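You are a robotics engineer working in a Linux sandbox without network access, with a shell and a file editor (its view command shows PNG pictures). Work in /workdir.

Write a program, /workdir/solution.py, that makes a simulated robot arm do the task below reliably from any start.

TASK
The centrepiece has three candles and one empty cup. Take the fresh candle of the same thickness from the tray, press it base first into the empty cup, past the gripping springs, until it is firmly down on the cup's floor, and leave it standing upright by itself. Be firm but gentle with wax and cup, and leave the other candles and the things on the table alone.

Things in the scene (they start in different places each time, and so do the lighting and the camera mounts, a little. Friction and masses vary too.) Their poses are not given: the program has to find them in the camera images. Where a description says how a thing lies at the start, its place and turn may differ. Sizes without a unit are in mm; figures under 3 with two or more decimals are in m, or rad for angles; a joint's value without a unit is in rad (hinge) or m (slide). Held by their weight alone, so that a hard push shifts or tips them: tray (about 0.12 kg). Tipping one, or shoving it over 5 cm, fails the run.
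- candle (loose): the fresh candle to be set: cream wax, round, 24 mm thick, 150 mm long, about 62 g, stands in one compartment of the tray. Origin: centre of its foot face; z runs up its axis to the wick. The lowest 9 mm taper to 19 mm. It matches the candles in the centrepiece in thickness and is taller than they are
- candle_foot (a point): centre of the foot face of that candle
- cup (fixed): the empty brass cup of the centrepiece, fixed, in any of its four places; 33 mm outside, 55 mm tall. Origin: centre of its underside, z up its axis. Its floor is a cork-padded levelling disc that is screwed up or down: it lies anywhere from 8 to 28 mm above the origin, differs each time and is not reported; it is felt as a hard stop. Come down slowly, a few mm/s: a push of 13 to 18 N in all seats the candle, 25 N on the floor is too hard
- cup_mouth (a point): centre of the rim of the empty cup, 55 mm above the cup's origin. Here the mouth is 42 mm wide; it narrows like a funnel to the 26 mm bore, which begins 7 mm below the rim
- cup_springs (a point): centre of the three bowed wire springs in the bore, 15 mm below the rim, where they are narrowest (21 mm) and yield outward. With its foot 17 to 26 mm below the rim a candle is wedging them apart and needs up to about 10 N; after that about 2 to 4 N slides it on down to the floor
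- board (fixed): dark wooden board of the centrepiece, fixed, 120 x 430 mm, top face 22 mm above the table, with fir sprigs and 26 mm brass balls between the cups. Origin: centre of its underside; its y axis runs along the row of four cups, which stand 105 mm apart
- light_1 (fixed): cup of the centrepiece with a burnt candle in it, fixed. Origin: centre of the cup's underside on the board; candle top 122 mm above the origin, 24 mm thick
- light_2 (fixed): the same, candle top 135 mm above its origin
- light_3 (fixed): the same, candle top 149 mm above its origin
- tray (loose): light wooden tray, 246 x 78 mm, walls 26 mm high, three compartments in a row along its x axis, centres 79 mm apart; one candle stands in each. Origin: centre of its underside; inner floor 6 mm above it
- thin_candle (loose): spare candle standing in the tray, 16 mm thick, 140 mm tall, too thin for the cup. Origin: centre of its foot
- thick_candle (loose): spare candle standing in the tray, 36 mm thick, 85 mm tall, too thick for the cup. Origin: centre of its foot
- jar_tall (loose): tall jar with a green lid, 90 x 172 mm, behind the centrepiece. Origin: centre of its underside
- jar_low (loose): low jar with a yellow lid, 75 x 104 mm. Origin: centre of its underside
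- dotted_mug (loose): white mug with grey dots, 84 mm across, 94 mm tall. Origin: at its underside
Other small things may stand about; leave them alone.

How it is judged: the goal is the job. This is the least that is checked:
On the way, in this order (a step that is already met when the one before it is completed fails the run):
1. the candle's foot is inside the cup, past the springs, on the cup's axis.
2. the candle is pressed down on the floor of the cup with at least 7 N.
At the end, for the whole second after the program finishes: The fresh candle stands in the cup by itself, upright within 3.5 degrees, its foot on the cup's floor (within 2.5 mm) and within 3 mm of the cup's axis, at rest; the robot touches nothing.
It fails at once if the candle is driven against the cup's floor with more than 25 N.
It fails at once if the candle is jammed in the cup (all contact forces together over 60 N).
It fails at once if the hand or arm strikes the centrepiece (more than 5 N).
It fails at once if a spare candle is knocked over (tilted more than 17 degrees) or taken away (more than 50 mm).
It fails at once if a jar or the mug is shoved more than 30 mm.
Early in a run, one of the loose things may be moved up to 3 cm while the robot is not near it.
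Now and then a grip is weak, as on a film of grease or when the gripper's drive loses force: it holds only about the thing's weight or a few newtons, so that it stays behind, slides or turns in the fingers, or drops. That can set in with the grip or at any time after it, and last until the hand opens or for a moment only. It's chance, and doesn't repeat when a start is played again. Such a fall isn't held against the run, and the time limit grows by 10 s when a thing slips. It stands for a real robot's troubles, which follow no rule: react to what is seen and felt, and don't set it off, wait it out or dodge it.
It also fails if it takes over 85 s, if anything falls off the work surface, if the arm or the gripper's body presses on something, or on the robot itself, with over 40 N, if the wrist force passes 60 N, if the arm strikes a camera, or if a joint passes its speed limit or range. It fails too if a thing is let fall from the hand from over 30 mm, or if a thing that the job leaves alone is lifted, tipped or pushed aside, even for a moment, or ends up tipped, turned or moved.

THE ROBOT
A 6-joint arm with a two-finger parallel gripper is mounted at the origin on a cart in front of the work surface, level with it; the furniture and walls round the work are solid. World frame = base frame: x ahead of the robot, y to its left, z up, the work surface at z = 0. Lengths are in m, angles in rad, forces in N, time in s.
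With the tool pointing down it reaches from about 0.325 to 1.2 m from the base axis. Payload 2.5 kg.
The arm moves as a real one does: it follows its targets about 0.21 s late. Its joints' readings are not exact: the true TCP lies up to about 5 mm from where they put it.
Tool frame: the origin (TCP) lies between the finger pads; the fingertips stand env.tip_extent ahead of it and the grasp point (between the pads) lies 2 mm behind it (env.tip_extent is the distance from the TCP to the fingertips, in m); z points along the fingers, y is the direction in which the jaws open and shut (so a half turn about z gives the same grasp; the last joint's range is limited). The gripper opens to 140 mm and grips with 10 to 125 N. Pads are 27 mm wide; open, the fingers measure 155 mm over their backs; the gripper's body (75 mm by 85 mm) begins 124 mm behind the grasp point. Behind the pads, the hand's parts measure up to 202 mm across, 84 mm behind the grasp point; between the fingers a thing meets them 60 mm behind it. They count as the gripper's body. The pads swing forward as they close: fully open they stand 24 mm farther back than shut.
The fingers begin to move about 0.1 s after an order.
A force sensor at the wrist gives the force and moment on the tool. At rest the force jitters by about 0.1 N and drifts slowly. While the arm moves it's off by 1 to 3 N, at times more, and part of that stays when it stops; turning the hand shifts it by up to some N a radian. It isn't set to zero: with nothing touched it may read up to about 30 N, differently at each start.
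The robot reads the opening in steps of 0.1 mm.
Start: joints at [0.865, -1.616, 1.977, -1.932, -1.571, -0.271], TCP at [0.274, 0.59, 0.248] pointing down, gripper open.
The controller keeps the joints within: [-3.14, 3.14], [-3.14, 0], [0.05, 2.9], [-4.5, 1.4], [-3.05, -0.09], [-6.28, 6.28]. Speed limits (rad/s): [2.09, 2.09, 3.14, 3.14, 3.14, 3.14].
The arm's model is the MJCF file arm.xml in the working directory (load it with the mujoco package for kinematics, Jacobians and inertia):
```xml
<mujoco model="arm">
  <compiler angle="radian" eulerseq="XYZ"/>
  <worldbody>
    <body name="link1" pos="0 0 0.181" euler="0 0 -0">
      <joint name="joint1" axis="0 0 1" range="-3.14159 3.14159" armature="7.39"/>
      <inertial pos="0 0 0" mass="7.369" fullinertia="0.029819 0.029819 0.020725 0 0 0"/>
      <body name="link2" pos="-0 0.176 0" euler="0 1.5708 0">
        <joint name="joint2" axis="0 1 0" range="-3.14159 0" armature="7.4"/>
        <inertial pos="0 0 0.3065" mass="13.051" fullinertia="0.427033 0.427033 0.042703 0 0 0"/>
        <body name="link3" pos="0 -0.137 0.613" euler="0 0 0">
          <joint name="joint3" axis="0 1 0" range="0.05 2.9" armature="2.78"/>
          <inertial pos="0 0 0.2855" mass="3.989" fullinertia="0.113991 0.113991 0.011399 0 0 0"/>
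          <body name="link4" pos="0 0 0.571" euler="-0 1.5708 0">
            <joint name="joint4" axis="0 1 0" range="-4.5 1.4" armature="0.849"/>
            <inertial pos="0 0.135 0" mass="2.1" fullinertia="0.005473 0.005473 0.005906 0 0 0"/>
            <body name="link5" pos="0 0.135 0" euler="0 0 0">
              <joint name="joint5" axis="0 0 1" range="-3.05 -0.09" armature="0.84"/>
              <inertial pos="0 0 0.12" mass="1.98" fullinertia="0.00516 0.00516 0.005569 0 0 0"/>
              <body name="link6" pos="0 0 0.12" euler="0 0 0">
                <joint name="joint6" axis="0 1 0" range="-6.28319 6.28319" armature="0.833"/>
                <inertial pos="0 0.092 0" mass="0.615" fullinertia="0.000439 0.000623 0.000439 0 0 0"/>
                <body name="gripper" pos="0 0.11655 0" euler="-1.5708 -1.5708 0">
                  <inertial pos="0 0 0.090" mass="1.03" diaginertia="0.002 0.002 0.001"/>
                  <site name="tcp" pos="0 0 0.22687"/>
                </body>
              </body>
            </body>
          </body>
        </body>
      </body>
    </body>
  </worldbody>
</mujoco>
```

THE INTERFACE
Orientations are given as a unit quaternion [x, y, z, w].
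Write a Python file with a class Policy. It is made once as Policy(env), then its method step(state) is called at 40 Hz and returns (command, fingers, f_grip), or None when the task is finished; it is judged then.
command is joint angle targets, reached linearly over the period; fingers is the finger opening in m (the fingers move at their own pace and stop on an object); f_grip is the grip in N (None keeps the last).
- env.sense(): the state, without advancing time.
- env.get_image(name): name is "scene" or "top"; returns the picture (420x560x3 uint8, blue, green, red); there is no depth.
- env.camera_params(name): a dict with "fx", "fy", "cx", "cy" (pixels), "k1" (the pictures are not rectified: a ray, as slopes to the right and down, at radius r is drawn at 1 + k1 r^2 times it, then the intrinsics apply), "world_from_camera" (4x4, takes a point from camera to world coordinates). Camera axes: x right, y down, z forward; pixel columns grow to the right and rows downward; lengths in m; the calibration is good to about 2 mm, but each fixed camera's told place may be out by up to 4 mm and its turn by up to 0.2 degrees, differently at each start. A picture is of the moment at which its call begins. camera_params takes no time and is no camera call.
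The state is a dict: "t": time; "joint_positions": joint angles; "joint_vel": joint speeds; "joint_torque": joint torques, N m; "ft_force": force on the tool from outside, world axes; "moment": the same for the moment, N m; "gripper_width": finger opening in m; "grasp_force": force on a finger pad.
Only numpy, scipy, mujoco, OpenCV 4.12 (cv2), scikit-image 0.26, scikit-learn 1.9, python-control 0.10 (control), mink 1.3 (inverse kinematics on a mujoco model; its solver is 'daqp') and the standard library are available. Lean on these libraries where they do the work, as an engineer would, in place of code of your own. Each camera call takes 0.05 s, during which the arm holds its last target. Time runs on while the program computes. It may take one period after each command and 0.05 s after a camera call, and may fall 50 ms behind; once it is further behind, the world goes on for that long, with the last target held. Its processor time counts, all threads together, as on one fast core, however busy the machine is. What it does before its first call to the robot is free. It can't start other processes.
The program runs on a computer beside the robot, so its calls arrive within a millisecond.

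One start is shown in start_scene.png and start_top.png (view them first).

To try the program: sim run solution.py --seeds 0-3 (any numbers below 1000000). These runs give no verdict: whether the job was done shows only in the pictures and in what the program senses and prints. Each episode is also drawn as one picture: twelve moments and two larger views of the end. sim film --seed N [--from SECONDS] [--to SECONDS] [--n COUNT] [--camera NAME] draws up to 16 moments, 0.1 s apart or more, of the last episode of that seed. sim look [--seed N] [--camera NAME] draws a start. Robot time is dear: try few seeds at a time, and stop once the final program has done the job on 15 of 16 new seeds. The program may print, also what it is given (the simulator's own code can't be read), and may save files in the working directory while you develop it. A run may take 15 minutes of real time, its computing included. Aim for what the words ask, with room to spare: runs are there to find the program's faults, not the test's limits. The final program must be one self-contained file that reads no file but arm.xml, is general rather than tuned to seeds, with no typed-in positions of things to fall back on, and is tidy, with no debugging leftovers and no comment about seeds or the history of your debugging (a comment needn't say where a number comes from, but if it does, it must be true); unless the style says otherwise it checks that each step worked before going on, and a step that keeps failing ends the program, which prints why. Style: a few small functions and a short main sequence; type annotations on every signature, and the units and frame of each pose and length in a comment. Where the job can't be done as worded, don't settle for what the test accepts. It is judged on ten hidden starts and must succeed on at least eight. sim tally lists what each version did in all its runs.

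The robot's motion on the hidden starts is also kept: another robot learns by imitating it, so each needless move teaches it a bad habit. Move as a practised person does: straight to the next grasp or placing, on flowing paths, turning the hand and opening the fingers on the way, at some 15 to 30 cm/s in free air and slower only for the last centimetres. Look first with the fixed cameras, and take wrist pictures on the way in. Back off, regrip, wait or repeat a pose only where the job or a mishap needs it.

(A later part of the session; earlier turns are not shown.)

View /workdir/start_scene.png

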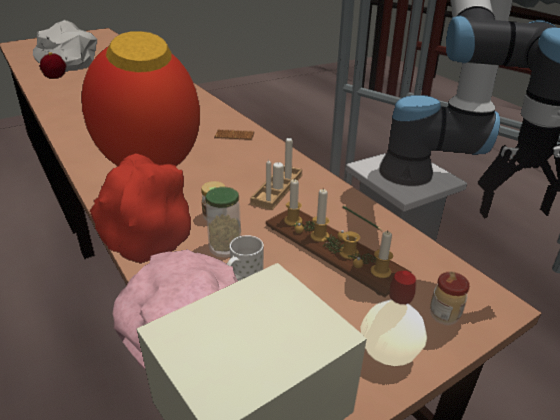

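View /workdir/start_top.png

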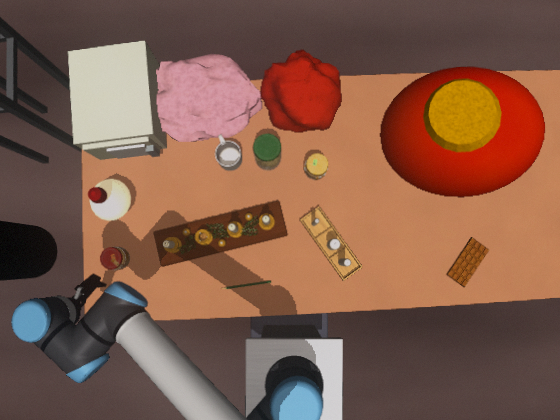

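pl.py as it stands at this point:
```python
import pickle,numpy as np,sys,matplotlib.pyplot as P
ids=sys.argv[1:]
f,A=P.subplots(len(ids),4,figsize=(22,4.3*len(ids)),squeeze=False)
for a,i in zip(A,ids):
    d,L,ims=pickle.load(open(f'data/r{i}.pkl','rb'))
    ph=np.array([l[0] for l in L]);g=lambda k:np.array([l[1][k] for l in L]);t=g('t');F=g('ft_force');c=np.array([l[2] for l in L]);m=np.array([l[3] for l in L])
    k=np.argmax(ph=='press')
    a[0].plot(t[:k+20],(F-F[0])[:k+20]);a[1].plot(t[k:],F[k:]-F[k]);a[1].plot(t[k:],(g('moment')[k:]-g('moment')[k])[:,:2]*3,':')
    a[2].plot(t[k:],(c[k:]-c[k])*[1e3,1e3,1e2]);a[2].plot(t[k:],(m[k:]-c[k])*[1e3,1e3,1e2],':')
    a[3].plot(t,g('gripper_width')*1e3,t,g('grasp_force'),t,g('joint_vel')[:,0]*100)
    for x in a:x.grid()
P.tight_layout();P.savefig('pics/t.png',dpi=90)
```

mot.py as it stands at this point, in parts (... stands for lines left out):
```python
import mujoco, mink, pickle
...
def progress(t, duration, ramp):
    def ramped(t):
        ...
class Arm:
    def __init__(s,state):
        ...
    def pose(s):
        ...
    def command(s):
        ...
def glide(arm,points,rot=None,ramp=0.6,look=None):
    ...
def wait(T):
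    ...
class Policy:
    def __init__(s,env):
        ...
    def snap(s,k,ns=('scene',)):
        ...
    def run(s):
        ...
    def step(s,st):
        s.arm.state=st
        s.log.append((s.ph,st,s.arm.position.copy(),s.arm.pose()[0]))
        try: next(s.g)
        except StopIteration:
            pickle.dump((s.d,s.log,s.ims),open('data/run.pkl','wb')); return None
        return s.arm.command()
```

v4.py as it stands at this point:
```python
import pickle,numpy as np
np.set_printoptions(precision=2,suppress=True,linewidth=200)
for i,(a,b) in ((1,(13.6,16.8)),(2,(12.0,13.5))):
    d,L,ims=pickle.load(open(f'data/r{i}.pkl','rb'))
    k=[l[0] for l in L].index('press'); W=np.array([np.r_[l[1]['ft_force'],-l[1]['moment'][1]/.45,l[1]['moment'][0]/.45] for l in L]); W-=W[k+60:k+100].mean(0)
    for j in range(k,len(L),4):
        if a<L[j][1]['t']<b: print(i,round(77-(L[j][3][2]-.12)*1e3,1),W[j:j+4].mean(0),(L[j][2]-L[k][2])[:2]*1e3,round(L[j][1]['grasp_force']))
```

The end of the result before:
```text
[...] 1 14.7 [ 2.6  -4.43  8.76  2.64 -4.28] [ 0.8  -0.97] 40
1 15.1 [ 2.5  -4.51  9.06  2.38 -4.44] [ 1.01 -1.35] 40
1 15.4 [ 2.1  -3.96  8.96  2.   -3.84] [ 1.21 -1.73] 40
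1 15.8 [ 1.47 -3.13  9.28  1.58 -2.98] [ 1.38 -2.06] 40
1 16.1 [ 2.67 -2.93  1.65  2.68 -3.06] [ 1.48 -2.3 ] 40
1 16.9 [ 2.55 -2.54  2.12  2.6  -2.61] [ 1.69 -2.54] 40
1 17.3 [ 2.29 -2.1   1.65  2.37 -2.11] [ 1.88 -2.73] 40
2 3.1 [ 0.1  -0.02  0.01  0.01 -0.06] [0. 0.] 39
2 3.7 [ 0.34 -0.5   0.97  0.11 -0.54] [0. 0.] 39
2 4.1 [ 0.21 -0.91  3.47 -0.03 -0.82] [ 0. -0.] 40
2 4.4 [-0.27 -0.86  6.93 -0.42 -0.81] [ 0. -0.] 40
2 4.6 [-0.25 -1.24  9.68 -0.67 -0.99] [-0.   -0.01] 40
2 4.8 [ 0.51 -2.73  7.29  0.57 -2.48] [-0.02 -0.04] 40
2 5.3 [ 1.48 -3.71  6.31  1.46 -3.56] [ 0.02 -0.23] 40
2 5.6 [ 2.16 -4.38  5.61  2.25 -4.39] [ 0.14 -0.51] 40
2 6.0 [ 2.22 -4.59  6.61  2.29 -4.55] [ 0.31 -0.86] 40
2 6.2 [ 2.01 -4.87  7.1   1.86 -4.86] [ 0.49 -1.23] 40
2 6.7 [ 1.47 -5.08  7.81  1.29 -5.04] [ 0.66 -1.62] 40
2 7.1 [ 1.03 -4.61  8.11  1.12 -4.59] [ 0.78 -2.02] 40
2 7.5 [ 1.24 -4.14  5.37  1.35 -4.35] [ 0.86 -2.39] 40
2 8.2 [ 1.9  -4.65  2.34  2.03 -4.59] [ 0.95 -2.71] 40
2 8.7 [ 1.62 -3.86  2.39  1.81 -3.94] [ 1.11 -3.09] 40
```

```bash
cd /workdir; cat > solution.py <<'E'
"""Take the matching candle from the tray and seat it in the centrepiece's empty cup.

Unless a comment says otherwise, points and directions are in the world frame (x ahead, y left,
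z up, table at z = 0), lengths in m, angles in rad, forces in N, times in s, and pixels are
(column, row).
"""
from itertools import combinations, permutations
from typing import Any, Generator, NamedTuple, Optional

import cv2
import mink
import mujoco
import numpy as np
from scipy import ndimage
from scipy.linalg import null_space
from scipy.optimize import least_squares
from scipy.spatial.distance import pdist
from scipy.spatial.transform import Rotation

Array = np.ndarray
Command = tuple[Array, float, float]  # joint targets (rad), finger opening (m), grip (N)
Steps = Generator[None, None, Any]  # an action; it yields once per control period


class Failure(Exception):
    """A step cannot be completed; the message says why."""


class Shape(NamedTuple):
    """A standing candle."""
    radius: float  # m
    top: float  # m, world z of its top
    shown: float  # m, length below the top that is matched in pictures


# The scene, in m; heights are world z.
FRESH, THIN, THICK = Shape(0.012, 0.156, 0.11), Shape(0.008, 0.146, 0.10), Shape(0.018, 0.091, 0.05)
LIGHT = Shape(0.012, 0.157, 0.05)  # the middle-sized one of the burnt candles
LIGHT_TOPS = (0.144, 0.157, 0.171)
LENGTH = 0.150  # of the fresh candle
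TOP_BEVEL, FOOT_BEVEL = (0.002, 0.002), (0.0025, 0.009)  # radial, axial
CUP_PITCH, TRAY_PITCH = 0.105, 0.079
RIM_Z = 0.077
CARRY_Z = 0.21  # of the carried candle's foot: above all candles and jars

# Depths of the candle's foot below the cup's rim, in m.
FUNNEL_END, SPRINGS_START, SPRINGS_PASSED = 0.013, 0.017, 0.034
FLOOR_MIN, FLOOR_MAX = 0.024, 0.053  # the floor's range, with a margin

# The robot.
DT = 0.025  # s, control period
FAST, NEAR, SLOW = 0.28, 0.18, 0.06  # m/s
RAMP = 0.6  # s, to speed up or slow down
OPEN, AJAR = 0.06, 0.04  # m, finger openings
GRASP_DEPTH = 0.027  # m, of the TCP below the candle's top
HOVER = 0.09  # m, of the TCP above a grasp, where the fingers are clear of the candle
GRIP, PUSH = 40.0, 15.5  # N
STIFFNESS, LAG = 17e3, 0.16  # N/m and s: upper estimates for the arm pressing on the floor

SEEN = 4.0  # least edge score of a candle that is really there
TRIES = 4
UP = np.array([0.0, 0.0, 1.0])


def unit(v: Array) -> Array:
    return v / (np.linalg.norm(v, axis=-1, keepdims=True) + 1e-12)


def ring(axis: Array, count: int) -> Array:
    """Unit vectors spread evenly round an axis."""
    angles = np.linspace(0, 2 * np.pi, count, endpoint=False)
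    return np.c_[np.cos(angles), np.sin(angles)] @ null_space(axis[None]).T


# ---------------------------------------------------------------- pictures

class Camera(NamedTuple):
    name: str
    matrix: Array  # intrinsics, pixels
    k1: float
    pose: Array  # 4x4, world from camera, m

    def project(self, points: Array) -> Array:
        """The pixels of world points (m)."""
        local = (points - self.pose[:3, 3]) @ self.pose[:3, :3]
        slope = local[..., :2] / local[..., 2:]
        slope = slope * (1 + self.k1 * (slope ** 2).sum(-1, keepdims=True))
        return slope * self.matrix.diagonal()[:2] + self.matrix[:2, 2]

    def at_height(self, pixel: Array, z: float) -> Array:
        """The world point (m) at height z that a pixel shows."""
        slope = cv2.undistortPoints(np.float64([[pixel]]), self.matrix, np.r_[self.k1, 0, 0, 0])
        ray = self.pose[:3, :3] @ np.append(slope, 1)
        return self.pose[:3, 3] + ray * (z - self.pose[2, 3]) / ray[2]

    def nudged(self, change: Array) -> "Camera":
        """This camera shifted by change[:3] (m) and turned by change[3:] (rad), world axes."""
        pose = self.pose.copy()
        pose[:3, 3] += change[:3]
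        pose[:3, :3] = Rotation.from_rotvec(change[3:]).as_matrix() @ pose[:3, :3]
        return self._replace(pose=pose)


class Match(NamedTuple):
    score: float  # edge score
    place: Array  # a pixel or a world point (m), as its source says


def read_camera(env: Any, name: str) -> Camera:
    p = env.camera_params(name)
    matrix = np.array([[p["fx"], 0, p["cx"]], [0, p["fy"], p["cy"]], [0, 0, 1]])
    return Camera(name, matrix, p["k1"], np.array(p["world_from_camera"]))


def whiteness(image: Array) -> Array:
    """High on the lit tops of candles."""
    return np.float32(image.min(-1)) - 0.4 * np.float32(image.max(-1))


def greyness(image: Array) -> Array:
    """High on wax, lit or shaded; low on wood, brass and the black fingers."""
    blue, green, red = cv2.split(np.float32(image))
    return 255 * np.minimum.reduce([blue, green, red]) / (np.maximum.reduce([blue, green, red]) + 20)


def sample(image: Array, pixels: Array) -> Array:
    return cv2.remap(image, np.float32(pixels), None, cv2.INTER_LINEAR,
                     borderMode=cv2.BORDER_REPLICATE)


def match_edges(image: Array, points: Array, normals: Array, reach: tuple[int, int]) -> Match:
    """The shift (pixels, within reach) that puts an outline on outward-falling edges."""
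    best = np.zeros(2)
    for (u, v), step in ((reach, 1.0), ((5, 5), 0.16)):
        shifts = best + step * np.mgrid[-u:u + 1, -v:v + 1].reshape(2, -1).T
        at = points + shifts[:, None]
        fall = sample(image, at - 0.8 * normals) - sample(image, at + 0.8 * normals)
        scores = (np.sign(fall) * np.sqrt(abs(fall))).mean(1)
        best = shifts[scores.argmax()]
    return Match(float(scores.max()), best)


def match_candle(grey: Array, camera: Camera, end: Array, shape: Shape, reach: tuple[int, int],
                 axis: Array = -UP, bevel: tuple[float, float] = TOP_BEVEL) -> Match:
    """The pixel of a candle's end expected at `end` (world, m); its body lies along `axis`."""
    spokes = ring(axis, 48)
    face, near, far = (camera.project(end + axis * along + spokes * radius) for along, radius in (
        (0, shape.radius - bevel[0]), (bevel[1], shape.radius), (shape.shown, shape.radius)))
    out = unit(face.mean(0) - far.mean(0))
    side = np.array([-out[1], out[0]])
    fan = np.linspace(-1, 1, 11)[:, None]
    normals = [np.cos(fan) * out + np.sin(fan) * side]
    cap = np.vstack([face, near])
    points = [cap[(normals[0] @ cap.T).argmax(1)]]
    for normal in (side, -side):
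        points.append(np.linspace(near[(near @ normal).argmax()], far[(far @ normal).argmax()], 10))
        normals.append(np.tile(normal, (10, 1)))
    score, shift = match_edges(grey, np.vstack(points), np.vstack(normals), reach)
    return Match(score, camera.project(end) + shift)


# ---------------------------------------------------------------- finding things

class Layout(NamedTuple):
    top: Camera
    scene: Camera
    candle: Array  # world, m: the fresh candle's top
    row: Array  # world direction of the row of candles in the tray
    mouth: Array  # world, m: centre of the empty cup's rim


def find_tops(image: Array, camera: Camera) -> list[dict[Shape, Match]]:
    """The likeliest candle tops (world, m) in the top picture, each matched as every shape."""
    white, spokes = whiteness(image), ring(UP, 24)
    blobs = cv2.GaussianBlur(white, (0, 0), 2) - cv2.GaussianBlur(white, (0, 0), 5)
    peaks = np.argwhere((blobs == ndimage.maximum_filter(blobs, 11)) & (blobs > 8) & (white > 20))

    def disc(pixel: Array, shape: Shape) -> Match:
        centre = camera.at_height(pixel, shape.top)
        points = camera.project(centre + spokes * (shape.radius - TOP_BEVEL[0]))
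        score, shift = match_edges(white, points, unit(points - pixel), (3, 3))
        return Match(score, camera.at_height(pixel + shift, shape.top))

    tops = [{s: disc(peak[::-1], s) for s in (FRESH, THIN, THICK)} for peak in peaks]
    return sorted(tops, key=lambda top: -max(m.score for m in top.values()))[:24]


def find_tray(tops: list[dict[Shape, Match]]) -> Array:
    """The tops (world, m) of the fresh, thin and thick candles, which stand in a row."""
    best, found = 3 * SEEN, None
    for fresh, thin, thick in permutations(tops, 3):
        scores, points = zip(fresh[FRESH], thin[THIN], thick[THICK])
        if sum(scores) > best:
            gaps = np.sort(pdist(np.array(points)[:, :2])) / TRAY_PITCH
            if abs(gaps - [1, 1, 2]).max() < 0.5:
                best, found = sum(scores), np.array(points)
    if found is None:
        raise Failure("the tray's three candles are not in view")
    return found


def brass_share(image: Array, camera: Camera, point: Array) -> float:
    """How much of a cup's mouth below a world point (m) has the colour of brass."""
    mouth = np.r_[point[:2], RIM_Z] + 0.018 * ring(UP, 24)
    blue, green, red = sample(image, camera.project(mouth)[None])[0].T
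    return float(np.mean((blue < 0.45 * green) & (green > 0.55 * red) & (green < 0.9 * red)))


def find_lights(image: Array, camera: Camera, tops: list[dict[Shape, Match]]) -> tuple[Array, Array]:
    """The burnt candles' tops (world, m), and their places in the row, counted from the empty cup."""
    best, found = SEEN, None
    for trio in combinations([top[FRESH] for top in tops], 3):
        points = np.array([m.place for m in trio])
        gaps = np.sort(pdist(points)) / CUP_PITCH
        if not any(abs(gaps - even).max() < 0.15 for even in ([1, 1, 2], [1, 2, 3])):
            continue
        points = points[np.argsort(points @ (points[1] - points[0]))]
        slots = np.round(np.linalg.norm(points - points[0], axis=1) / CUP_PITCH)
        pitch = (points[2] - points[0]) / slots[2]
        for empty in set(range(int(slots[2]) - 3, 4)) - set(slots):
            brass = [brass_share(image, camera, points[0] + k * pitch) for k in (*slots, empty)]
            score = sum(m.score for m in trio) * np.mean(brass)
            if score > best:
                best, found = score, (points, slots - empty)
    if found is None:
        raise Failure("the centrepiece is not in view")
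    return found


def adjust(cameras: list[Camera], pixels: Array, tray: Array, lights: Array, slots: Array) -> Layout:
    """Fit the camera mounts, the row of cups and the tray's candles to the six tops' pixels."""
    mount_spread = np.tile(np.repeat([0.002, 0.0015], 3), 2)  # m, rad

    def unpack(x: Array, heights: tuple[float, ...]) -> tuple[list[Camera], Array]:
        # x: two mount changes, the empty cup's x and y, the row's heading, the tray candles' x and y
        cups = x[12:14] + CUP_PITCH * np.outer(slots, [np.cos(x[14]), np.sin(x[14])])
        tops = np.c_[np.vstack([x[15:].reshape(3, 2), cups]), np.r_[tray[:, 2], heights]]
        return [cameras[0].nudged(x[:6]), cameras[1].nudged(x[6:12])], tops

    def misfit(x: Array, heights: tuple[float, ...]) -> Array:
        views, tops = unpack(x, heights)
        error = np.ravel([view.project(tops) for view in views] - pixels) / 0.3
        return np.r_[error / (1 + error ** 2 / 4) ** 0.35, x[:12] / mount_spread]  # outliers count less

    pitch = (lights[2] - lights[0]) / (slots[2] - slots[0])
    guess = np.r_[np.zeros(12), (lights[0] - slots[0] * pitch)[:2], np.arctan2(pitch[1], pitch[0]),
                  tray[:, :2].ravel()]
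    fits = {heights: least_squares(misfit, guess, args=(heights,), method="lm", ftol=1e-3)
            for heights in permutations(LIGHT_TOPS)}
    heights = min(fits, key=lambda h: fits[h].cost)
    views, tops = unpack(fits[heights].x, heights)
    row = np.linalg.svd(tops[:3, :2] - tops[:3, :2].mean(0))[2][0]
    return Layout(*views, tops[0], np.r_[row, 0], np.r_[fits[heights].x[12:14], RIM_Z])


def survey(env: Any) -> Layout:
    """Find the fresh candle and the empty cup with both cameras."""
    cameras = [read_camera(env, name) for name in ("top", "scene")]
    images = [env.get_image(camera.name) for camera in cameras]
    tops = find_tops(images[0], cameras[0])
    tray = find_tray(tops)
    lights, slots = find_lights(images[0], cameras[0], tops)
    candles = list(zip([*tray, *lights], (FRESH, THIN, THICK, LIGHT, LIGHT, LIGHT)))
    pixels = [[match_candle(grey, camera, top, shape, reach).place for top, shape in candles]
              for camera, grey, reach in zip(cameras, map(greyness, images), ((3, 3), (5, 11)))]
    return adjust(cameras, np.array(pixels), tray, lights, slots)


def find_standing(env: Any, camera: Camera, top: Array) -> Optional[Array]:
    """The top (world, m) of the fresh candle, last known standing with its top at `top`."""
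    grey = greyness(env.get_image(camera.name))
    there, nearby = (match_candle(grey, camera, top, FRESH, reach) for reach in ((0, 0), (11, 11)))
    if nearby.score > max(there.score + 1, SEEN):
        moved = camera.at_height(nearby.place, top[2])
        if np.linalg.norm(moved - top) < TRAY_PITCH / 2:
            return moved
    return top if there.score > SEEN else None


# ---------------------------------------------------------------- the robot

class Stroke(NamedTuple):
    """A smooth straight move; overlapping strokes add up to a flowing path."""
    start: float  # s
    cruise: float  # s; the stroke lasts cruise + RAMP
    shift: Array  # world, m
    turn: Array  # world rotation vector, rad

    def done(self, now: float) -> float:
        """The share of the stroke that is done at a time."""
        t = np.maximum(now - self.start - np.array([0, self.cruise]), 0)
        ramp = np.minimum(t, RAMP)
        way = t - ramp / 2 - RAMP / (2 * np.pi) * np.sin(np.pi * ramp / RAMP)
        return float(way[0] - way[1]) / self.cruise


class Robot:
    """Turns strokes of the TCP into joint targets, and knows how the candle sits in the hand."""

    def __init__(self, env: Any) -> None:
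        model = mujoco.MjModel.from_xml_path("arm.xml")
        self.env, self.state = env, env.sense()
        self.sensed = mink.Configuration(model)
        self.ordered = mink.Configuration(model, np.array(self.state["joint_positions"]))
        self.task = mink.FrameTask("tcp", "site", position_cost=1.0, orientation_cost=0.5)
        self.strokes: list[Stroke] = []
        self.goal, self.goal_turn = self.pose()  # TCP pose once all strokes are done: world, m
        self.opening = self.state["gripper_width"]  # m
        self.foot, self.axis = np.zeros(3), -UP  # the held candle's foot (m) and axis: tool frame
        self.tare = np.zeros(6)  # wrench with the candle hanging free: N, N m, world axes

    def pose(self) -> tuple[Array, Rotation]:
        """The TCP's sensed position (m) and orientation in the world."""
        self.sensed.update(np.array(self.state["joint_positions"]))
        tcp = self.sensed.get_transform_frame_to_world("tcp", "site").as_matrix()
        return tcp[:3, 3], Rotation.from_matrix(tcp[:3, :3])

    def wrench(self) -> Array:
        return np.r_[self.state["ft_force"], self.state["moment"]]

    def holding(self) -> bool:
        return abs(self.state["gripper_width"] - 2 * FRESH.radius) < 0.005

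    def move(self, goal: Array, speed: float, turn: Optional[Rotation] = None) -> None:
        """Start a stroke to a TCP pose (world, m) at a speed (m/s), turning at up to 1 rad/s."""
        turn = self.goal_turn if turn is None else turn
        shift, twist = goal - self.goal, (turn * self.goal_turn.inv()).as_rotvec()
        cruise = max(np.linalg.norm(shift) / speed, np.linalg.norm(twist), DT)
        self.strokes.append(Stroke(self.env.sense()["t"], cruise, shift, twist))
        self.goal, self.goal_turn = goal, turn

    def move_candle(self, foot: Array, speed: float) -> None:
        """Start a stroke that leaves the held candle upright with its foot at a world point (m)."""
        turn = Rotation.align_vectors(UP, self.goal_turn.apply(self.axis))[0] * self.goal_turn
        self.move(foot - turn.apply(self.foot), speed, turn)

    def time_left(self) -> float:
        return max(s.start + s.cruise + RAMP for s in self.strokes) - self.state["t"]

    def finish(self, early: float = 0.0) -> Steps:
        """Run until the strokes have `early` seconds left."""
        while self.time_left() > early:
            yield

    def command(self) -> Command:
        now, position, turn = self.env.sense()["t"] + DT, self.goal, self.goal_turn
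        for stroke in reversed(self.strokes):
            left = 1 - stroke.done(now)
            position = position - left * stroke.shift
            turn = Rotation.from_rotvec(-left * stroke.turn) * turn
        self.task.set_target(mink.SE3.from_rotation_and_translation(
            mink.SO3.from_matrix(turn.as_matrix()), position))
        for _ in range(2):
            velocity = mink.solve_ik(self.ordered, [self.task], DT, "daqp", damping=1e-8)
            self.ordered.integrate_inplace(velocity, DT)
        return self.ordered.q, self.opening, GRIP


# ---------------------------------------------------------------- actions

def close_hand(robot: Robot) -> Steps:
    """Close the fingers; returns whether they hold the candle."""
    robot.opening, widths = 0.0, []
    while len(widths) < 8 or widths[-4] - widths[-1] > 0.0005:
        widths.append(robot.state["gripper_width"])
        yield
    return robot.holding()


def open_hand(robot: Robot, opening: float) -> Steps:
    """Open the fingers to a width (m)."""
    robot.opening, deadline = opening, robot.state["t"] + 2
    while robot.state["gripper_width"] < opening - 0.005:
        if robot.state["t"] > deadline:
            raise Failure("the fingers do not open")
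        yield


def grasp_standing(robot: Robot, layout: Layout, top: Array) -> Steps:
    """Grasp the candle whose top is at `top` (world, m); returns whether it is held."""
    along = layout.row if layout.row @ robot.goal_turn.apply([1, 0, 0]) > 0 else -layout.row
    turn = Rotation.from_matrix(np.c_[along, np.cross(along, UP), -UP])  # jaws across the row
    above = (HOVER - GRASP_DEPTH) * UP
    robot.opening = OPEN
    robot.move(top + above, FAST, turn)
    # The candle may be moved meanwhile: each camera looks again before the arm gets in its way.
    for camera, early in ((layout.top, 1.3), (layout.scene, RAMP + 0.1)):
        if robot.time_left() > early:
            yield from robot.finish(early)
            seen = find_standing(robot.env, camera, top)
            top = top if seen is None else seen
            robot.move(top + above, FAST)
    yield from robot.finish(RAMP)
    robot.move(top - GRASP_DEPTH * UP, NEAR)
    yield from robot.finish()
    robot.foot, robot.axis = (LENGTH - GRASP_DEPTH) * UP, -UP
    return (yield from close_hand(robot))


def sight_held(robot: Robot, camera: Camera) -> None:
    """Update where the held candle's foot and axis are; it may have slid or turned in the fingers."""
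    tcp, turn = robot.pose()
    grey, shape = greyness(robot.env.get_image(camera.name)), FRESH._replace(shown=0.08)
    options = []
    for tilt in np.radians(np.arange(-18, 19, 3)):  # about the jaws' axis
        foot, axis = (turn * Rotation.from_euler("y", tilt)).apply([robot.foot, robot.axis])
        score, pixel = match_candle(grey, camera, tcp + foot, shape, (5, 15), axis, FOOT_BEVEL)
        options.append((score - 0.3 * bool(tilt), pixel, tcp + foot, axis))
    score, pixel, foot, axis = max(options, key=lambda option: option[0])
    if score < SEEN:
        return  # hidden: the funnel and the force sensor have to guide it
    # One view can't tell height from distance; only a large vertical miss is taken as a slide.
    slid = abs(pixel - camera.project(foot))[1] > 2
    spread = np.array([0.003, 0.003, 0.03 if slid else 0.001])  # m
    fit = least_squares(lambda x: np.r_[(camera.project(foot + x * spread) - pixel) / 0.25, x],
                        np.zeros(3), method="lm")
    robot.foot, robot.axis = turn.inv().apply([foot + fit.x * spread - tcp, axis])


def carry(robot: Robot, layout: Layout) -> Steps:
    """Take the candle up, over and down to just above the cup; returns False if it is lost."""
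    start = robot.goal + robot.goal_turn.apply(robot.foot)
    legs = ((np.r_[start[:2], CARRY_Z], FAST, RAMP + 0.1, False),  # foot, speed, overlap, look after
            (np.r_[layout.mouth[:2], CARRY_Z], FAST, RAMP, False),
            (layout.mouth + 0.048 * UP, NEAR, 0.3, True),
            (layout.mouth + 0.006 * UP, SLOW, 0.05, True))
    for foot, speed, overlap, look in legs:
        robot.move_candle(foot, speed)
        for _ in robot.finish(overlap):
            yield
            if not robot.holding():
                return False
        if look:
            sight_held(robot, layout.scene)
    robot.move_candle(foot, SLOW)
    return True


def press(robot: Robot) -> Steps:
    """Feel the candle down the cup; returns "seated", "slipped" (in the fingers) or "blocked"."""
    push = peak = pending = 0.0  # smoothed push (N), its peak (N), travel (m) the arm still owes
    passed, firm = False, 0.0  # whether the springs gave way; time (s) at the full push
    for _ in range(round(25 / DT)):
        tcp, turn = robot.pose()
        depth = RIM_Z - (tcp + turn.apply(robot.foot))[2]
        wrench = robot.wrench() - robot.tare
        if depth < -0.002 and abs(wrench[2]) < 2:
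            robot.tare = robot.tare + 0.15 * wrench
        push += 0.3 * (wrench[2] - push)
        peak = max(peak, push) if depth > SPRINGS_START + 0.003 else push
        passed |= push < peak - 1.5
        firm = firm + DT if push > PUSH - 1.5 else 0.0
        if firm > 0.3:
            return "seated" if depth > FLOOR_MIN else "blocked"
        if not robot.holding() or (push < 7 and depth > (FLOOR_MAX if passed else SPRINGS_PASSED)) \
                or depth > FLOOR_MAX + 0.003:
            return "slipped"
        # The moment shows the sideways force on the foot far more finely than the force reading.
        lever = turn.apply(robot.foot + 0.33 * UP)  # m, from the sensor to the foot
        side = (np.array([wrench[4], -wrench[3]]) + lever[:2] * push) / lever[2]
        size = np.linalg.norm(side)
        # Wax sticks on the funnel: when the foot catches there, go sideways rather than down.
        caught = (depth < FUNNEL_END) * np.interp(push, [0.5, 1.2], [0, 0.95]) \
            * np.interp(size, [0.06, 0.15], [0, 1])
        across = min(0.003 * caught + 0.0012 * max(size - 0.05 - 0.015 * push ** 2, 0), 0.005)  # m/s
        down = np.clip(0.0025 * (PUSH - wrench[2] - STIFFNESS * pending), -0.005, 0.006 * (1 - caught))
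        pending += DT * (down - pending / LAG)
        robot.goal = robot.goal + DT * np.r_[across * unit(side), -down]
        yield
    return "blocked"


def seat(robot: Robot, layout: Layout) -> Steps:
    """Press the candle onto the cup's floor, regripping or aiming again where needed."""
    robot.tare = robot.wrench()
    for _ in range(TRIES):
        result = yield from press(robot)
        if result == "seated":
            return
        if result == "slipped":
            print("The candle slid in the fingers; gripping it again.")
            yield from open_hand(robot, AJAR)
            foot = robot.goal + robot.goal_turn.apply(robot.foot)
            robot.move_candle(np.r_[foot[:2], RIM_Z - SPRINGS_START - 0.003], NEAR)
            yield from robot.finish()
            if not (yield from close_hand(robot)):
                raise Failure("the candle was lost at the cup")
        else:
            print("The candle stopped short of the floor; aiming again.")
            robot.move_candle(layout.mouth + 0.008 * UP, SLOW)
            yield from robot.finish()
            sight_held(robot, layout.scene)
            robot.move_candle(layout.mouth + 0.008 * UP, SLOW)
    raise Failure("the candle does not go down to the cup's floor")


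def release(robot: Robot, layout: Layout) -> Steps:
    """Let go, rise clear, and check that the candle stands on the cup's axis."""
    foot = robot.goal + robot.goal_turn.apply(robot.foot)
    yield from open_hand(robot, OPEN)
    robot.move(robot.goal - HOVER * robot.goal_turn.apply(UP), NEAR)
    yield from robot.finish()
    grey, top = greyness(robot.env.get_image("scene")), np.r_[layout.mouth[:2], foot[2] + LENGTH]
    if match_candle(grey, layout.scene, top, FRESH._replace(shown=0.08), (2, 10)).score < SEEN:
        raise Failure("the candle is not seen upright in the cup")


def fetch(robot: Robot, layout: Layout) -> Steps:
    """Bring the candle from the tray to the cup's mouth, trying again if it stays behind."""
    top = layout.candle
    for _ in range(TRIES):
        held = yield from grasp_standing(robot, layout, top)
        top = robot.goal + GRASP_DEPTH * UP
        if held and (yield from carry(robot, layout)):
            return
        print("The candle is not in the hand; looking for it.")
        robot.opening = OPEN
        yield from robot.finish()
        top = find_standing(robot.env, layout.scene, top)
        if top is None:
            raise Failure("the candle fell")
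    raise Failure("the candle keeps slipping out of the hand")


def set_candle(robot: Robot) -> Steps:
    layout = survey(robot.env)
    yield from fetch(robot, layout)
    yield from seat(robot, layout)
    yield from release(robot, layout)
    print("The candle is seated and stands by itself.")


class Policy:
    def __init__(self, env: Any) -> None:
        self.robot = Robot(env)
        self.steps = set_candle(self.robot)

    def step(self, state: dict[str, Any]) -> Optional[Command]:
        self.robot.state = state
        try:
            next(self.steps)
        except StopIteration:
            return None
        except Failure as failure:
            print(f"Stopping: {failure}.")
            return None
        return self.robot.command()
E
cat > wrap.py <<'E'

import pickle as _pk
np.set_printoptions(precision=1,suppress=True)
_G=dict(ph='go',log=[],ims=[],lay=None)
class _Env:
    def __init__(s,e): s.e=e
    def __getattr__(s,k): return getattr(s.e,k)
    def get_image(s,n):
        t=s.e.sense()['t']; im=s.e.get_image(n); _G['ims'].append((t,n,im)); return im
_sv,_fs,_sh,_pr,_P=survey,find_standing,sight_held,press,Policy
def survey(e):
    l=_sv(e); _G['lay']=l; _G['cams']=(tuple(l.top),tuple(l.scene)); print('candle',l.candle*1e3,'cup',l.mouth*1e3); return l
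def find_standing(e,c,top):
    r=_fs(e,c,top)
    if r is not top: print('  relook',c.name,round(e.sense()['t'],1),None if r is None else (r-top)*1e3)
    return r
def sight_held(r,c):
    f=r.foot; o=_sh(r,c); print('  sight',r.goal_turn.apply(r.foot-f)*1e3,'axis',r.axis*57.3); return o
def press(r):
    _G['ph']='press'; k=len(_G['log']); g=r.goal; res=yield from _pr(r); _G['ph']='after'
    L=_G['log'][k:] or _G['log'][-1:]; F=np.array([l[1]['ft_force'] for l in L])-r.tare[:3]; D=np.array([RIM_Z-(l[3]+r.goal_turn.apply(r.foot))[2] for l in L])
    print('  press',res,'t %.1f'%r.state['t'],'felt',(r.goal-g)[:2]*1e3,'depth %.1f'%(D[-1]*1e3),'funnel %.1f spring %.1f end %.1f'%(F[D<.014,2].max(initial=0),F[(D>.014)&(D<D[-1]-.002),2].max(initial=0),F[-8:,2].max()),'mingrip %.0f'%min(l[1]['grasp_force'] for l in L))
    return res
class Policy(_P):
    def __init__(s,e): super().__init__(_Env(e))
    def step(s,st):
        c=super().step(st); r=s.robot
        _G['log'].append((_G['ph'],st,r.ordered.get_transform_frame_to_world('tcp','site').translation().copy(),r.pose()[0]))
        if c is None: _pk.dump((_G.get('cams'),_G['log'],_G['ims']),open('data/run.pkl','wb'))
        return _hook(r,c) if c is not None and '_hook' in globals() else c
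E
cat > go.sh <<'E'
cat solution.py wrap.py $HOOK > dev.py
for s in "$@"; do sim run dev.py --seeds $s | grep -v -e '^1 run' -e 'printed:' | sed 's/(forces smoothed.*limit)//'; mv data/run.pkl data/r$s.pkl; done
E
bash go.sh 1 3 20 13; python3 pl.py 1 3 20 13
```

View /workdir/pics/t.png

```text
seed 1: ran (24.24 s, 0.17 s of it while the program computed)
  peaks : {'wrist_N': 14.64, 'joint_speed': 0.46}
    candle [ 336.8 -295.6  156. ] cup [429.2 266.3  77. ]
      sight [0. 0. 0.] axis [ -0.   -0.  -57.3]
      sight [-4.9  2.6  0.2] axis [  0.    0.  -57.3]
      press seated t 21.5 felt [-1.1 -2.2] depth 42.0 funnel 1.0 spring 5.2 end 15.2 mingrip 39
    The candle is seated and stands by itself.
seed 1 drawn, picture: /workdir/pics/film_28_1.png
seed 3: ran (20.6 s, 0.12 s of it while the program computed)
  peaks : {'wrist_N': 14.79, 'joint_speed': 0.4}
    candle [ 391.9 -225.5  156. ] cup [416.   68.3  77. ]
      sight [-1.9  0.5  0.2] axis [ -0.   -0.  -57.3]
      sight [ 1.1  1.6 -0.4] axis [  0.   -0.  -57.3]
      press seated t 17.9 felt [2.8 3.2] depth 32.7 funnel 0.9 spring 4.7 end 15.3 mingrip 39
    The candle is seated and stands by itself.
seed 3 drawn, picture: /workdir/pics/film_29_3.png
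seed 20: ran (24.88 s, 0.13 s of it while the program computed)
  peaks : {'wrist_N': 15.11, 'joint_speed': 0.4}
    candle [ 434.2 -338.1  156. ] cup [458.3  43.6  77. ]
      sight [-3.5 -2.8  0.9] axis [ -0.    0.  -57.3]
      sight [ 0.3  1.2 -0.2] axis [ -0.    0.  -57.3]
      press seated t 22.2 felt [-0.4 -0.3] depth 47.0 funnel 0.6 spring 5.2 end 15.2 mingrip 19
    The candle is seated and stands by itself.
seed 20 drawn, picture: /workdir/pics/film_30_20.png
seed 13: ran (20.31 s, 0.18 s of it while the program computed)
  peaks : {'wrist_N': 15.1, 'joint_speed': 0.26}
    candle [657.5 -80.  156. ] cup [529.4 322.2  77. ]
      sight [-4.3  0.7  0.4] axis [ -0.   -0.  -57.3]
      sight [-0. -0. -0.] axis [ -0.   -0.  -57.3]
      press seated t 17.6 felt [-2.1 -0.2] depth 30.0 funnel 0.5 spring 4.8 end 15.3 mingrip 39
    The candle is seated and stands by itself.
seed 13 drawn, picture: /workdir/pics/film_31_13.png
```

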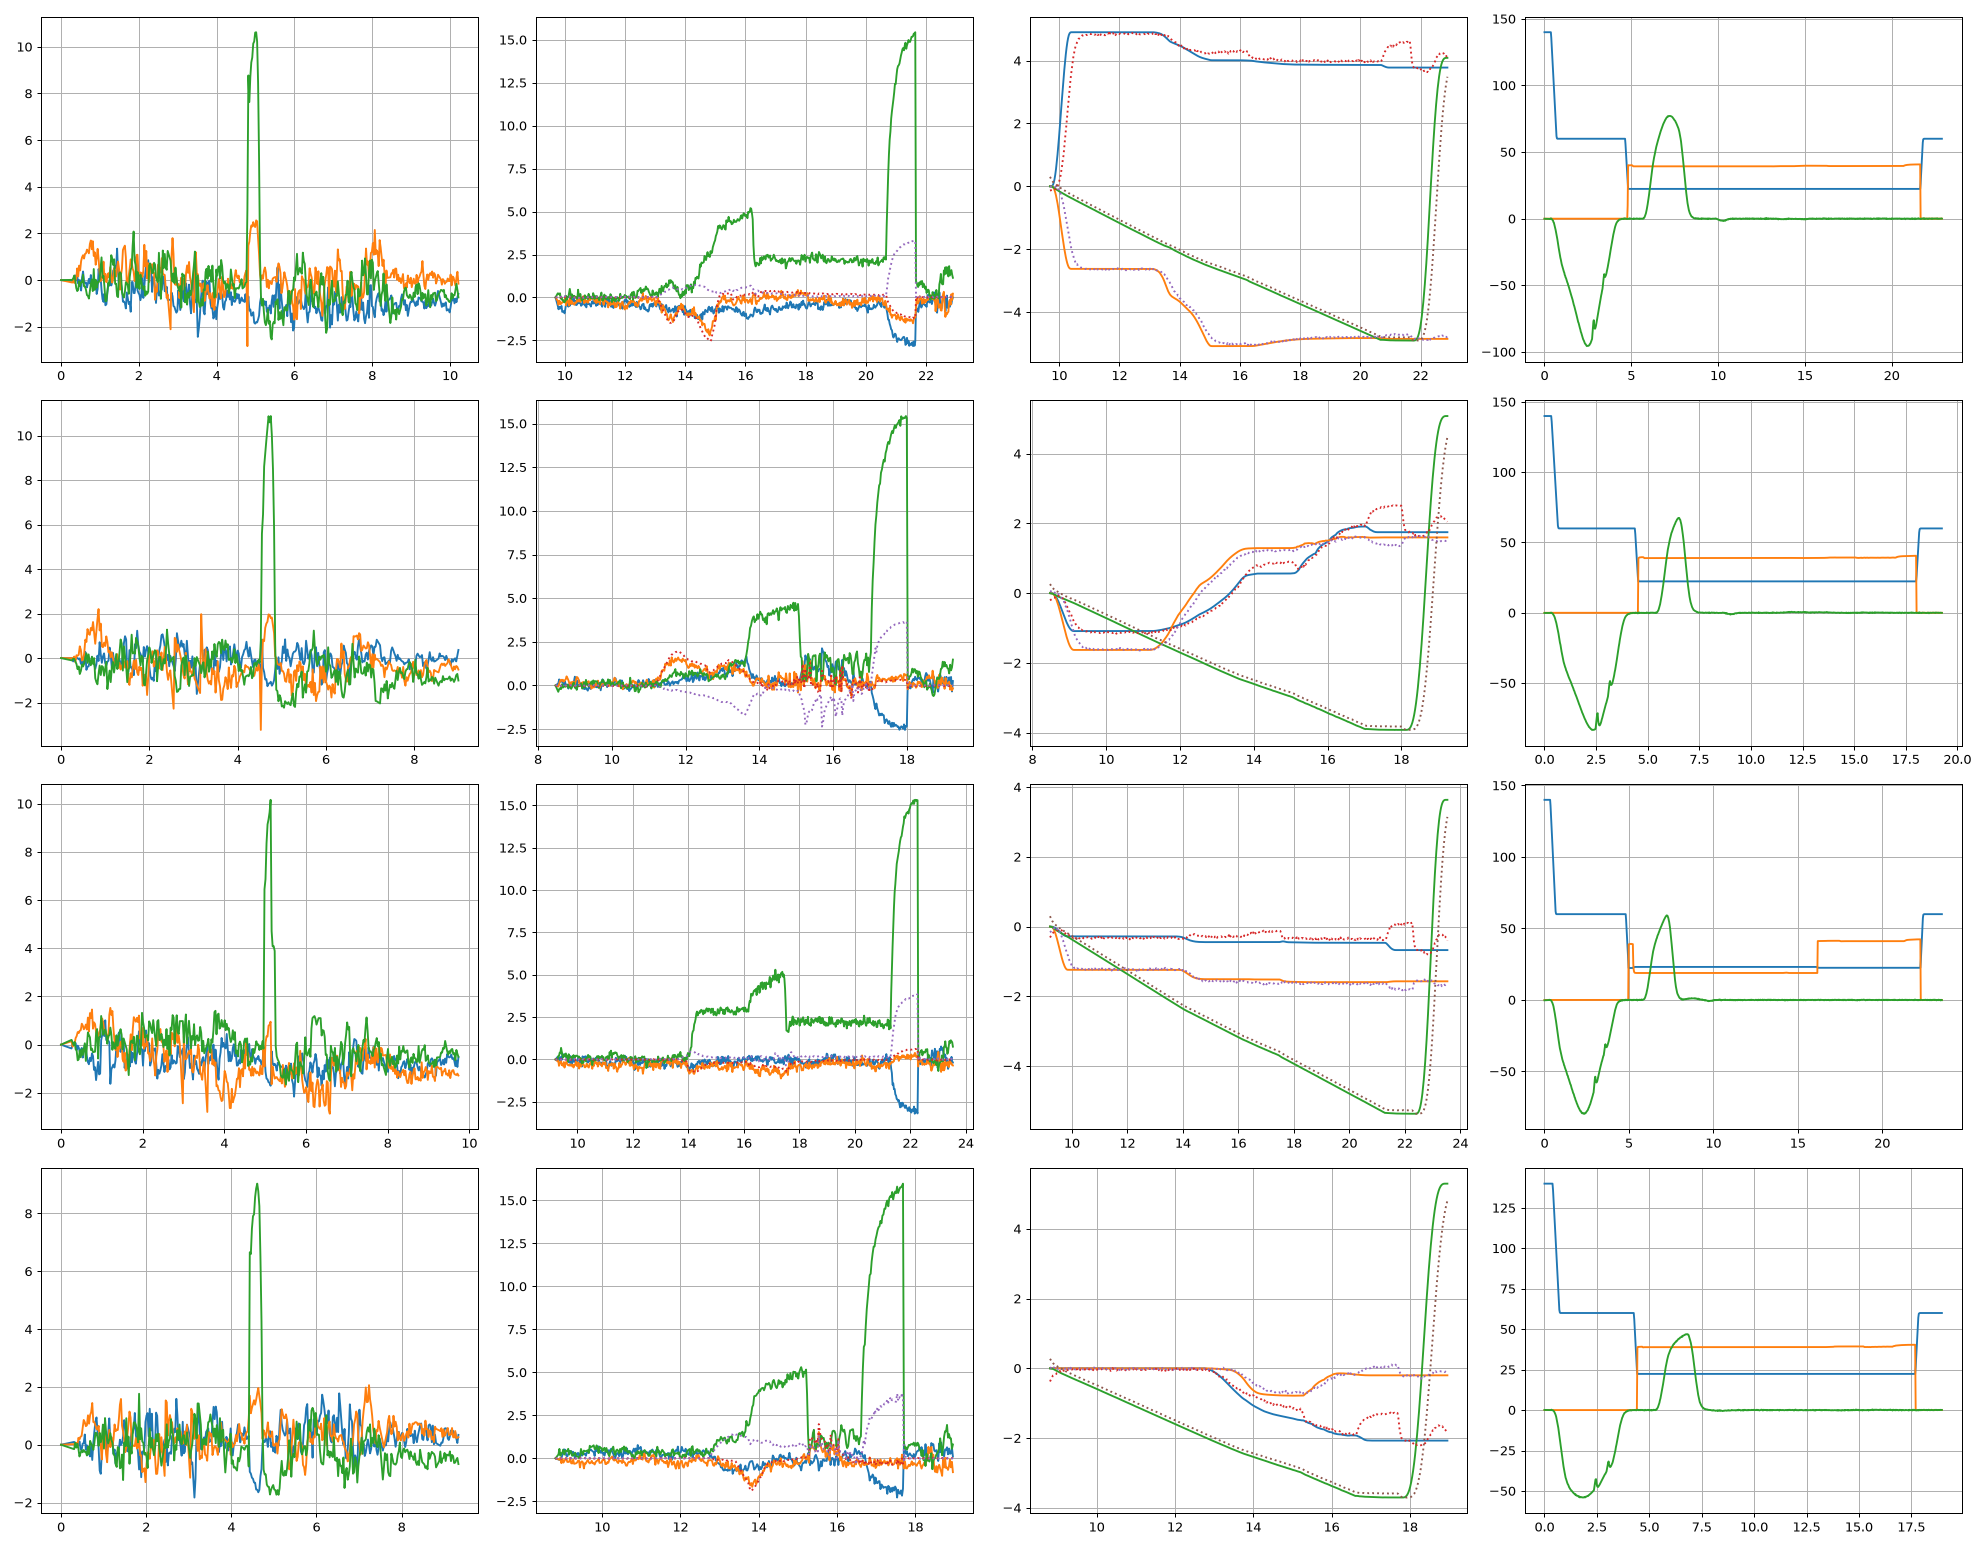

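```bash
cd /workdir; python3 - <<'E'
s=open('solution.py').read()
s=s.replace('''    robot.move(top - GRASP_DEPTH * UP, NEAR)
    yield from robot.finish()''','''    robot.move(top - GRASP_DEPTH * UP, NEAR)
    yield from robot.finish(-LAG)''')
s=s.replace('''0.003], NEAR)
            yield from robot.finish()''','''0.003], NEAR)
            yield from robot.finish(-LAG)''')
open('solution.py','w').write(s)
E
cat > v5.py <<'E'
import pickle,sys
from solution import *
T=[]
for i in sys.argv[1:]:
    cams,L,ims=pickle.load(open(f'data/r{i}.pkl','rb')); cam=Camera(*cams[1]); row=[]
    for t,n,im in ims[-3:]:
        p=min(L,key=lambda l:abs(l[1]['t']-t))[3]-UP*(.09 if im is not ims[-1][2] else .13)
        c=cv2.getRectSubPix(im,(60,70),tuple(cam.project(p)))
        row+=[c,cv2.cvtColor(np.uint8(greyness(c)),8)]
    T.append(np.hstack(row))
cv2.imwrite('pics/t.png',cv2.resize(np.vstack(T),None,fx=5,fy=5,interpolation=2))
E
python3 v5.py 1 3 20 13; bash go.sh 4 5 6 7 8 9
```

View /workdir/pics/t.png

```text
seed 4: ran (27.15 s, 0.17 s of it while the program computed)
  peaks : {'wrist_N': 15.03, 'joint_speed': 0.27}
    candle [ 670.3 -203.5  156. ] cup [610.   86.9  77. ]
    The candle is not in the hand; looking for it.
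      sight [-2.8  0.3  0.2] axis [  0.   -0.  -57.3]
      sight [ 0.1  1.9 -0.3] axis [ -0.   -0.  -57.3]
      press seated t 24.4 felt [-1.1 -2.1] depth 43.9 funnel 0.7 spring 5.1 end 15.1 mingrip 39
    The candle is seated and stands by itself.
seed 4 drawn, picture: /workdir/pics/film_32_4.png
seed 5: ran (22.1 s, 0.17 s of it while the program computed)
  peaks : {'wrist_N': 14.68, 'joint_speed': 0.28}
    candle [ 627.1 -211.9  156. ] cup [482.2 325.3  77. ]
      sight [-5.8 -2.4  1. ] axis [  0.    0.  -57.3]
      sight [ 1.7  0.9 -0.3] axis [ -0.   -0.  -57.3]
      press seated t 19.4 felt [-1.6 -1.8] depth 32.9 funnel 1.1 spring 5.0 end 15.1 mingrip 39
    The candle is seated and stands by itself.
seed 5 drawn, picture: /workdir/pics/film_33_5.png
seed 6: ran (20.65 s, 0.15 s of it while the program computed)
  peaks : {'wrist_N': 14.88, 'joint_speed': 0.35}
    candle [ 568.6 -236.3  156. ] cup [557.7  92.3  77. ]
      sight [-1.3 -2.1  0.5] axis [ -0.   -0.  -57.3]
      sight [-0.4  0.2 -0. ] axis [ -0.    0.  -57.3]
      press seated t 17.9 felt [-1.7 -2.8] depth 29.7 funnel 0.8 spring 5.1 end 15.1 mingrip 39
    The candle is seated and stands by itself.
seed 6 drawn, picture: /workdir/pics/film_34_6.png
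seed 7: ran (23.02 s, 0.17 s of it while the program computed)
  peaks : {'wrist_N': 14.98, 'joint_speed': 0.38}
    candle [ 422.9 -272.7  156. ] cup [580.8 423.5  77. ]
      sight [-2.9  1.9  0.1] axis [  0.    0.  -57.3]
      sight [ 0.6  0.2 -0.1] axis [ -0.    0.  -57.3]
      press seated t 20.3 felt [-1.7 -1.8] depth 33.9 funnel 0.3 spring 4.9 end 15.2 mingrip 40
    The candle is seated and stands by itself.
seed 7 drawn, picture: /workdir/pics/film_35_7.png
seed 8: ran (21.63 s, 0.13 s of it while the program computed)
  peaks : {'wrist_N': 15.08, 'joint_speed': 0.32}
    candle [ 526.6 -212.3  156. ] cup [543.2 124.7  77. ]
      sight [-1.8  0.4  0.1] axis [  0.   -0.  -57.3]
      sight [ 0.6  1.  -0.2] axis [  0.   -0.  -57.3]
      press seated t 18.9 felt [-1.  -2.3] depth 35.1 funnel 0.7 spring 4.8 end 15.2 mingrip 39
    The candle is seated and stands by itself.
seed 8 drawn, picture: /workdir/pics/film_36_8.png
seed 9: ran (25.99 s, 0.19 s of it while the program computed)
  peaks : {'wrist_N': 14.64, 'joint_speed': 0.33}
    candle [ 507.2 -243.   156. ] cup [469.4 282.5  77. ]
      sight [-27.8 -24.  -14.2] axis [ 17.7  -0.  -54.5]
      sight [26.4 30.8 35. ] axis [  0.    0.  -57.3]
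      press seated t 23.3 felt [9.6 8. ] depth 34.0 funnel 13.1 spring 5.2 end 15.3 mingrip 39
    The candle is seated and stands by itself.
seed 9 drawn, picture: /workdir/pics/film_37_9.png
```

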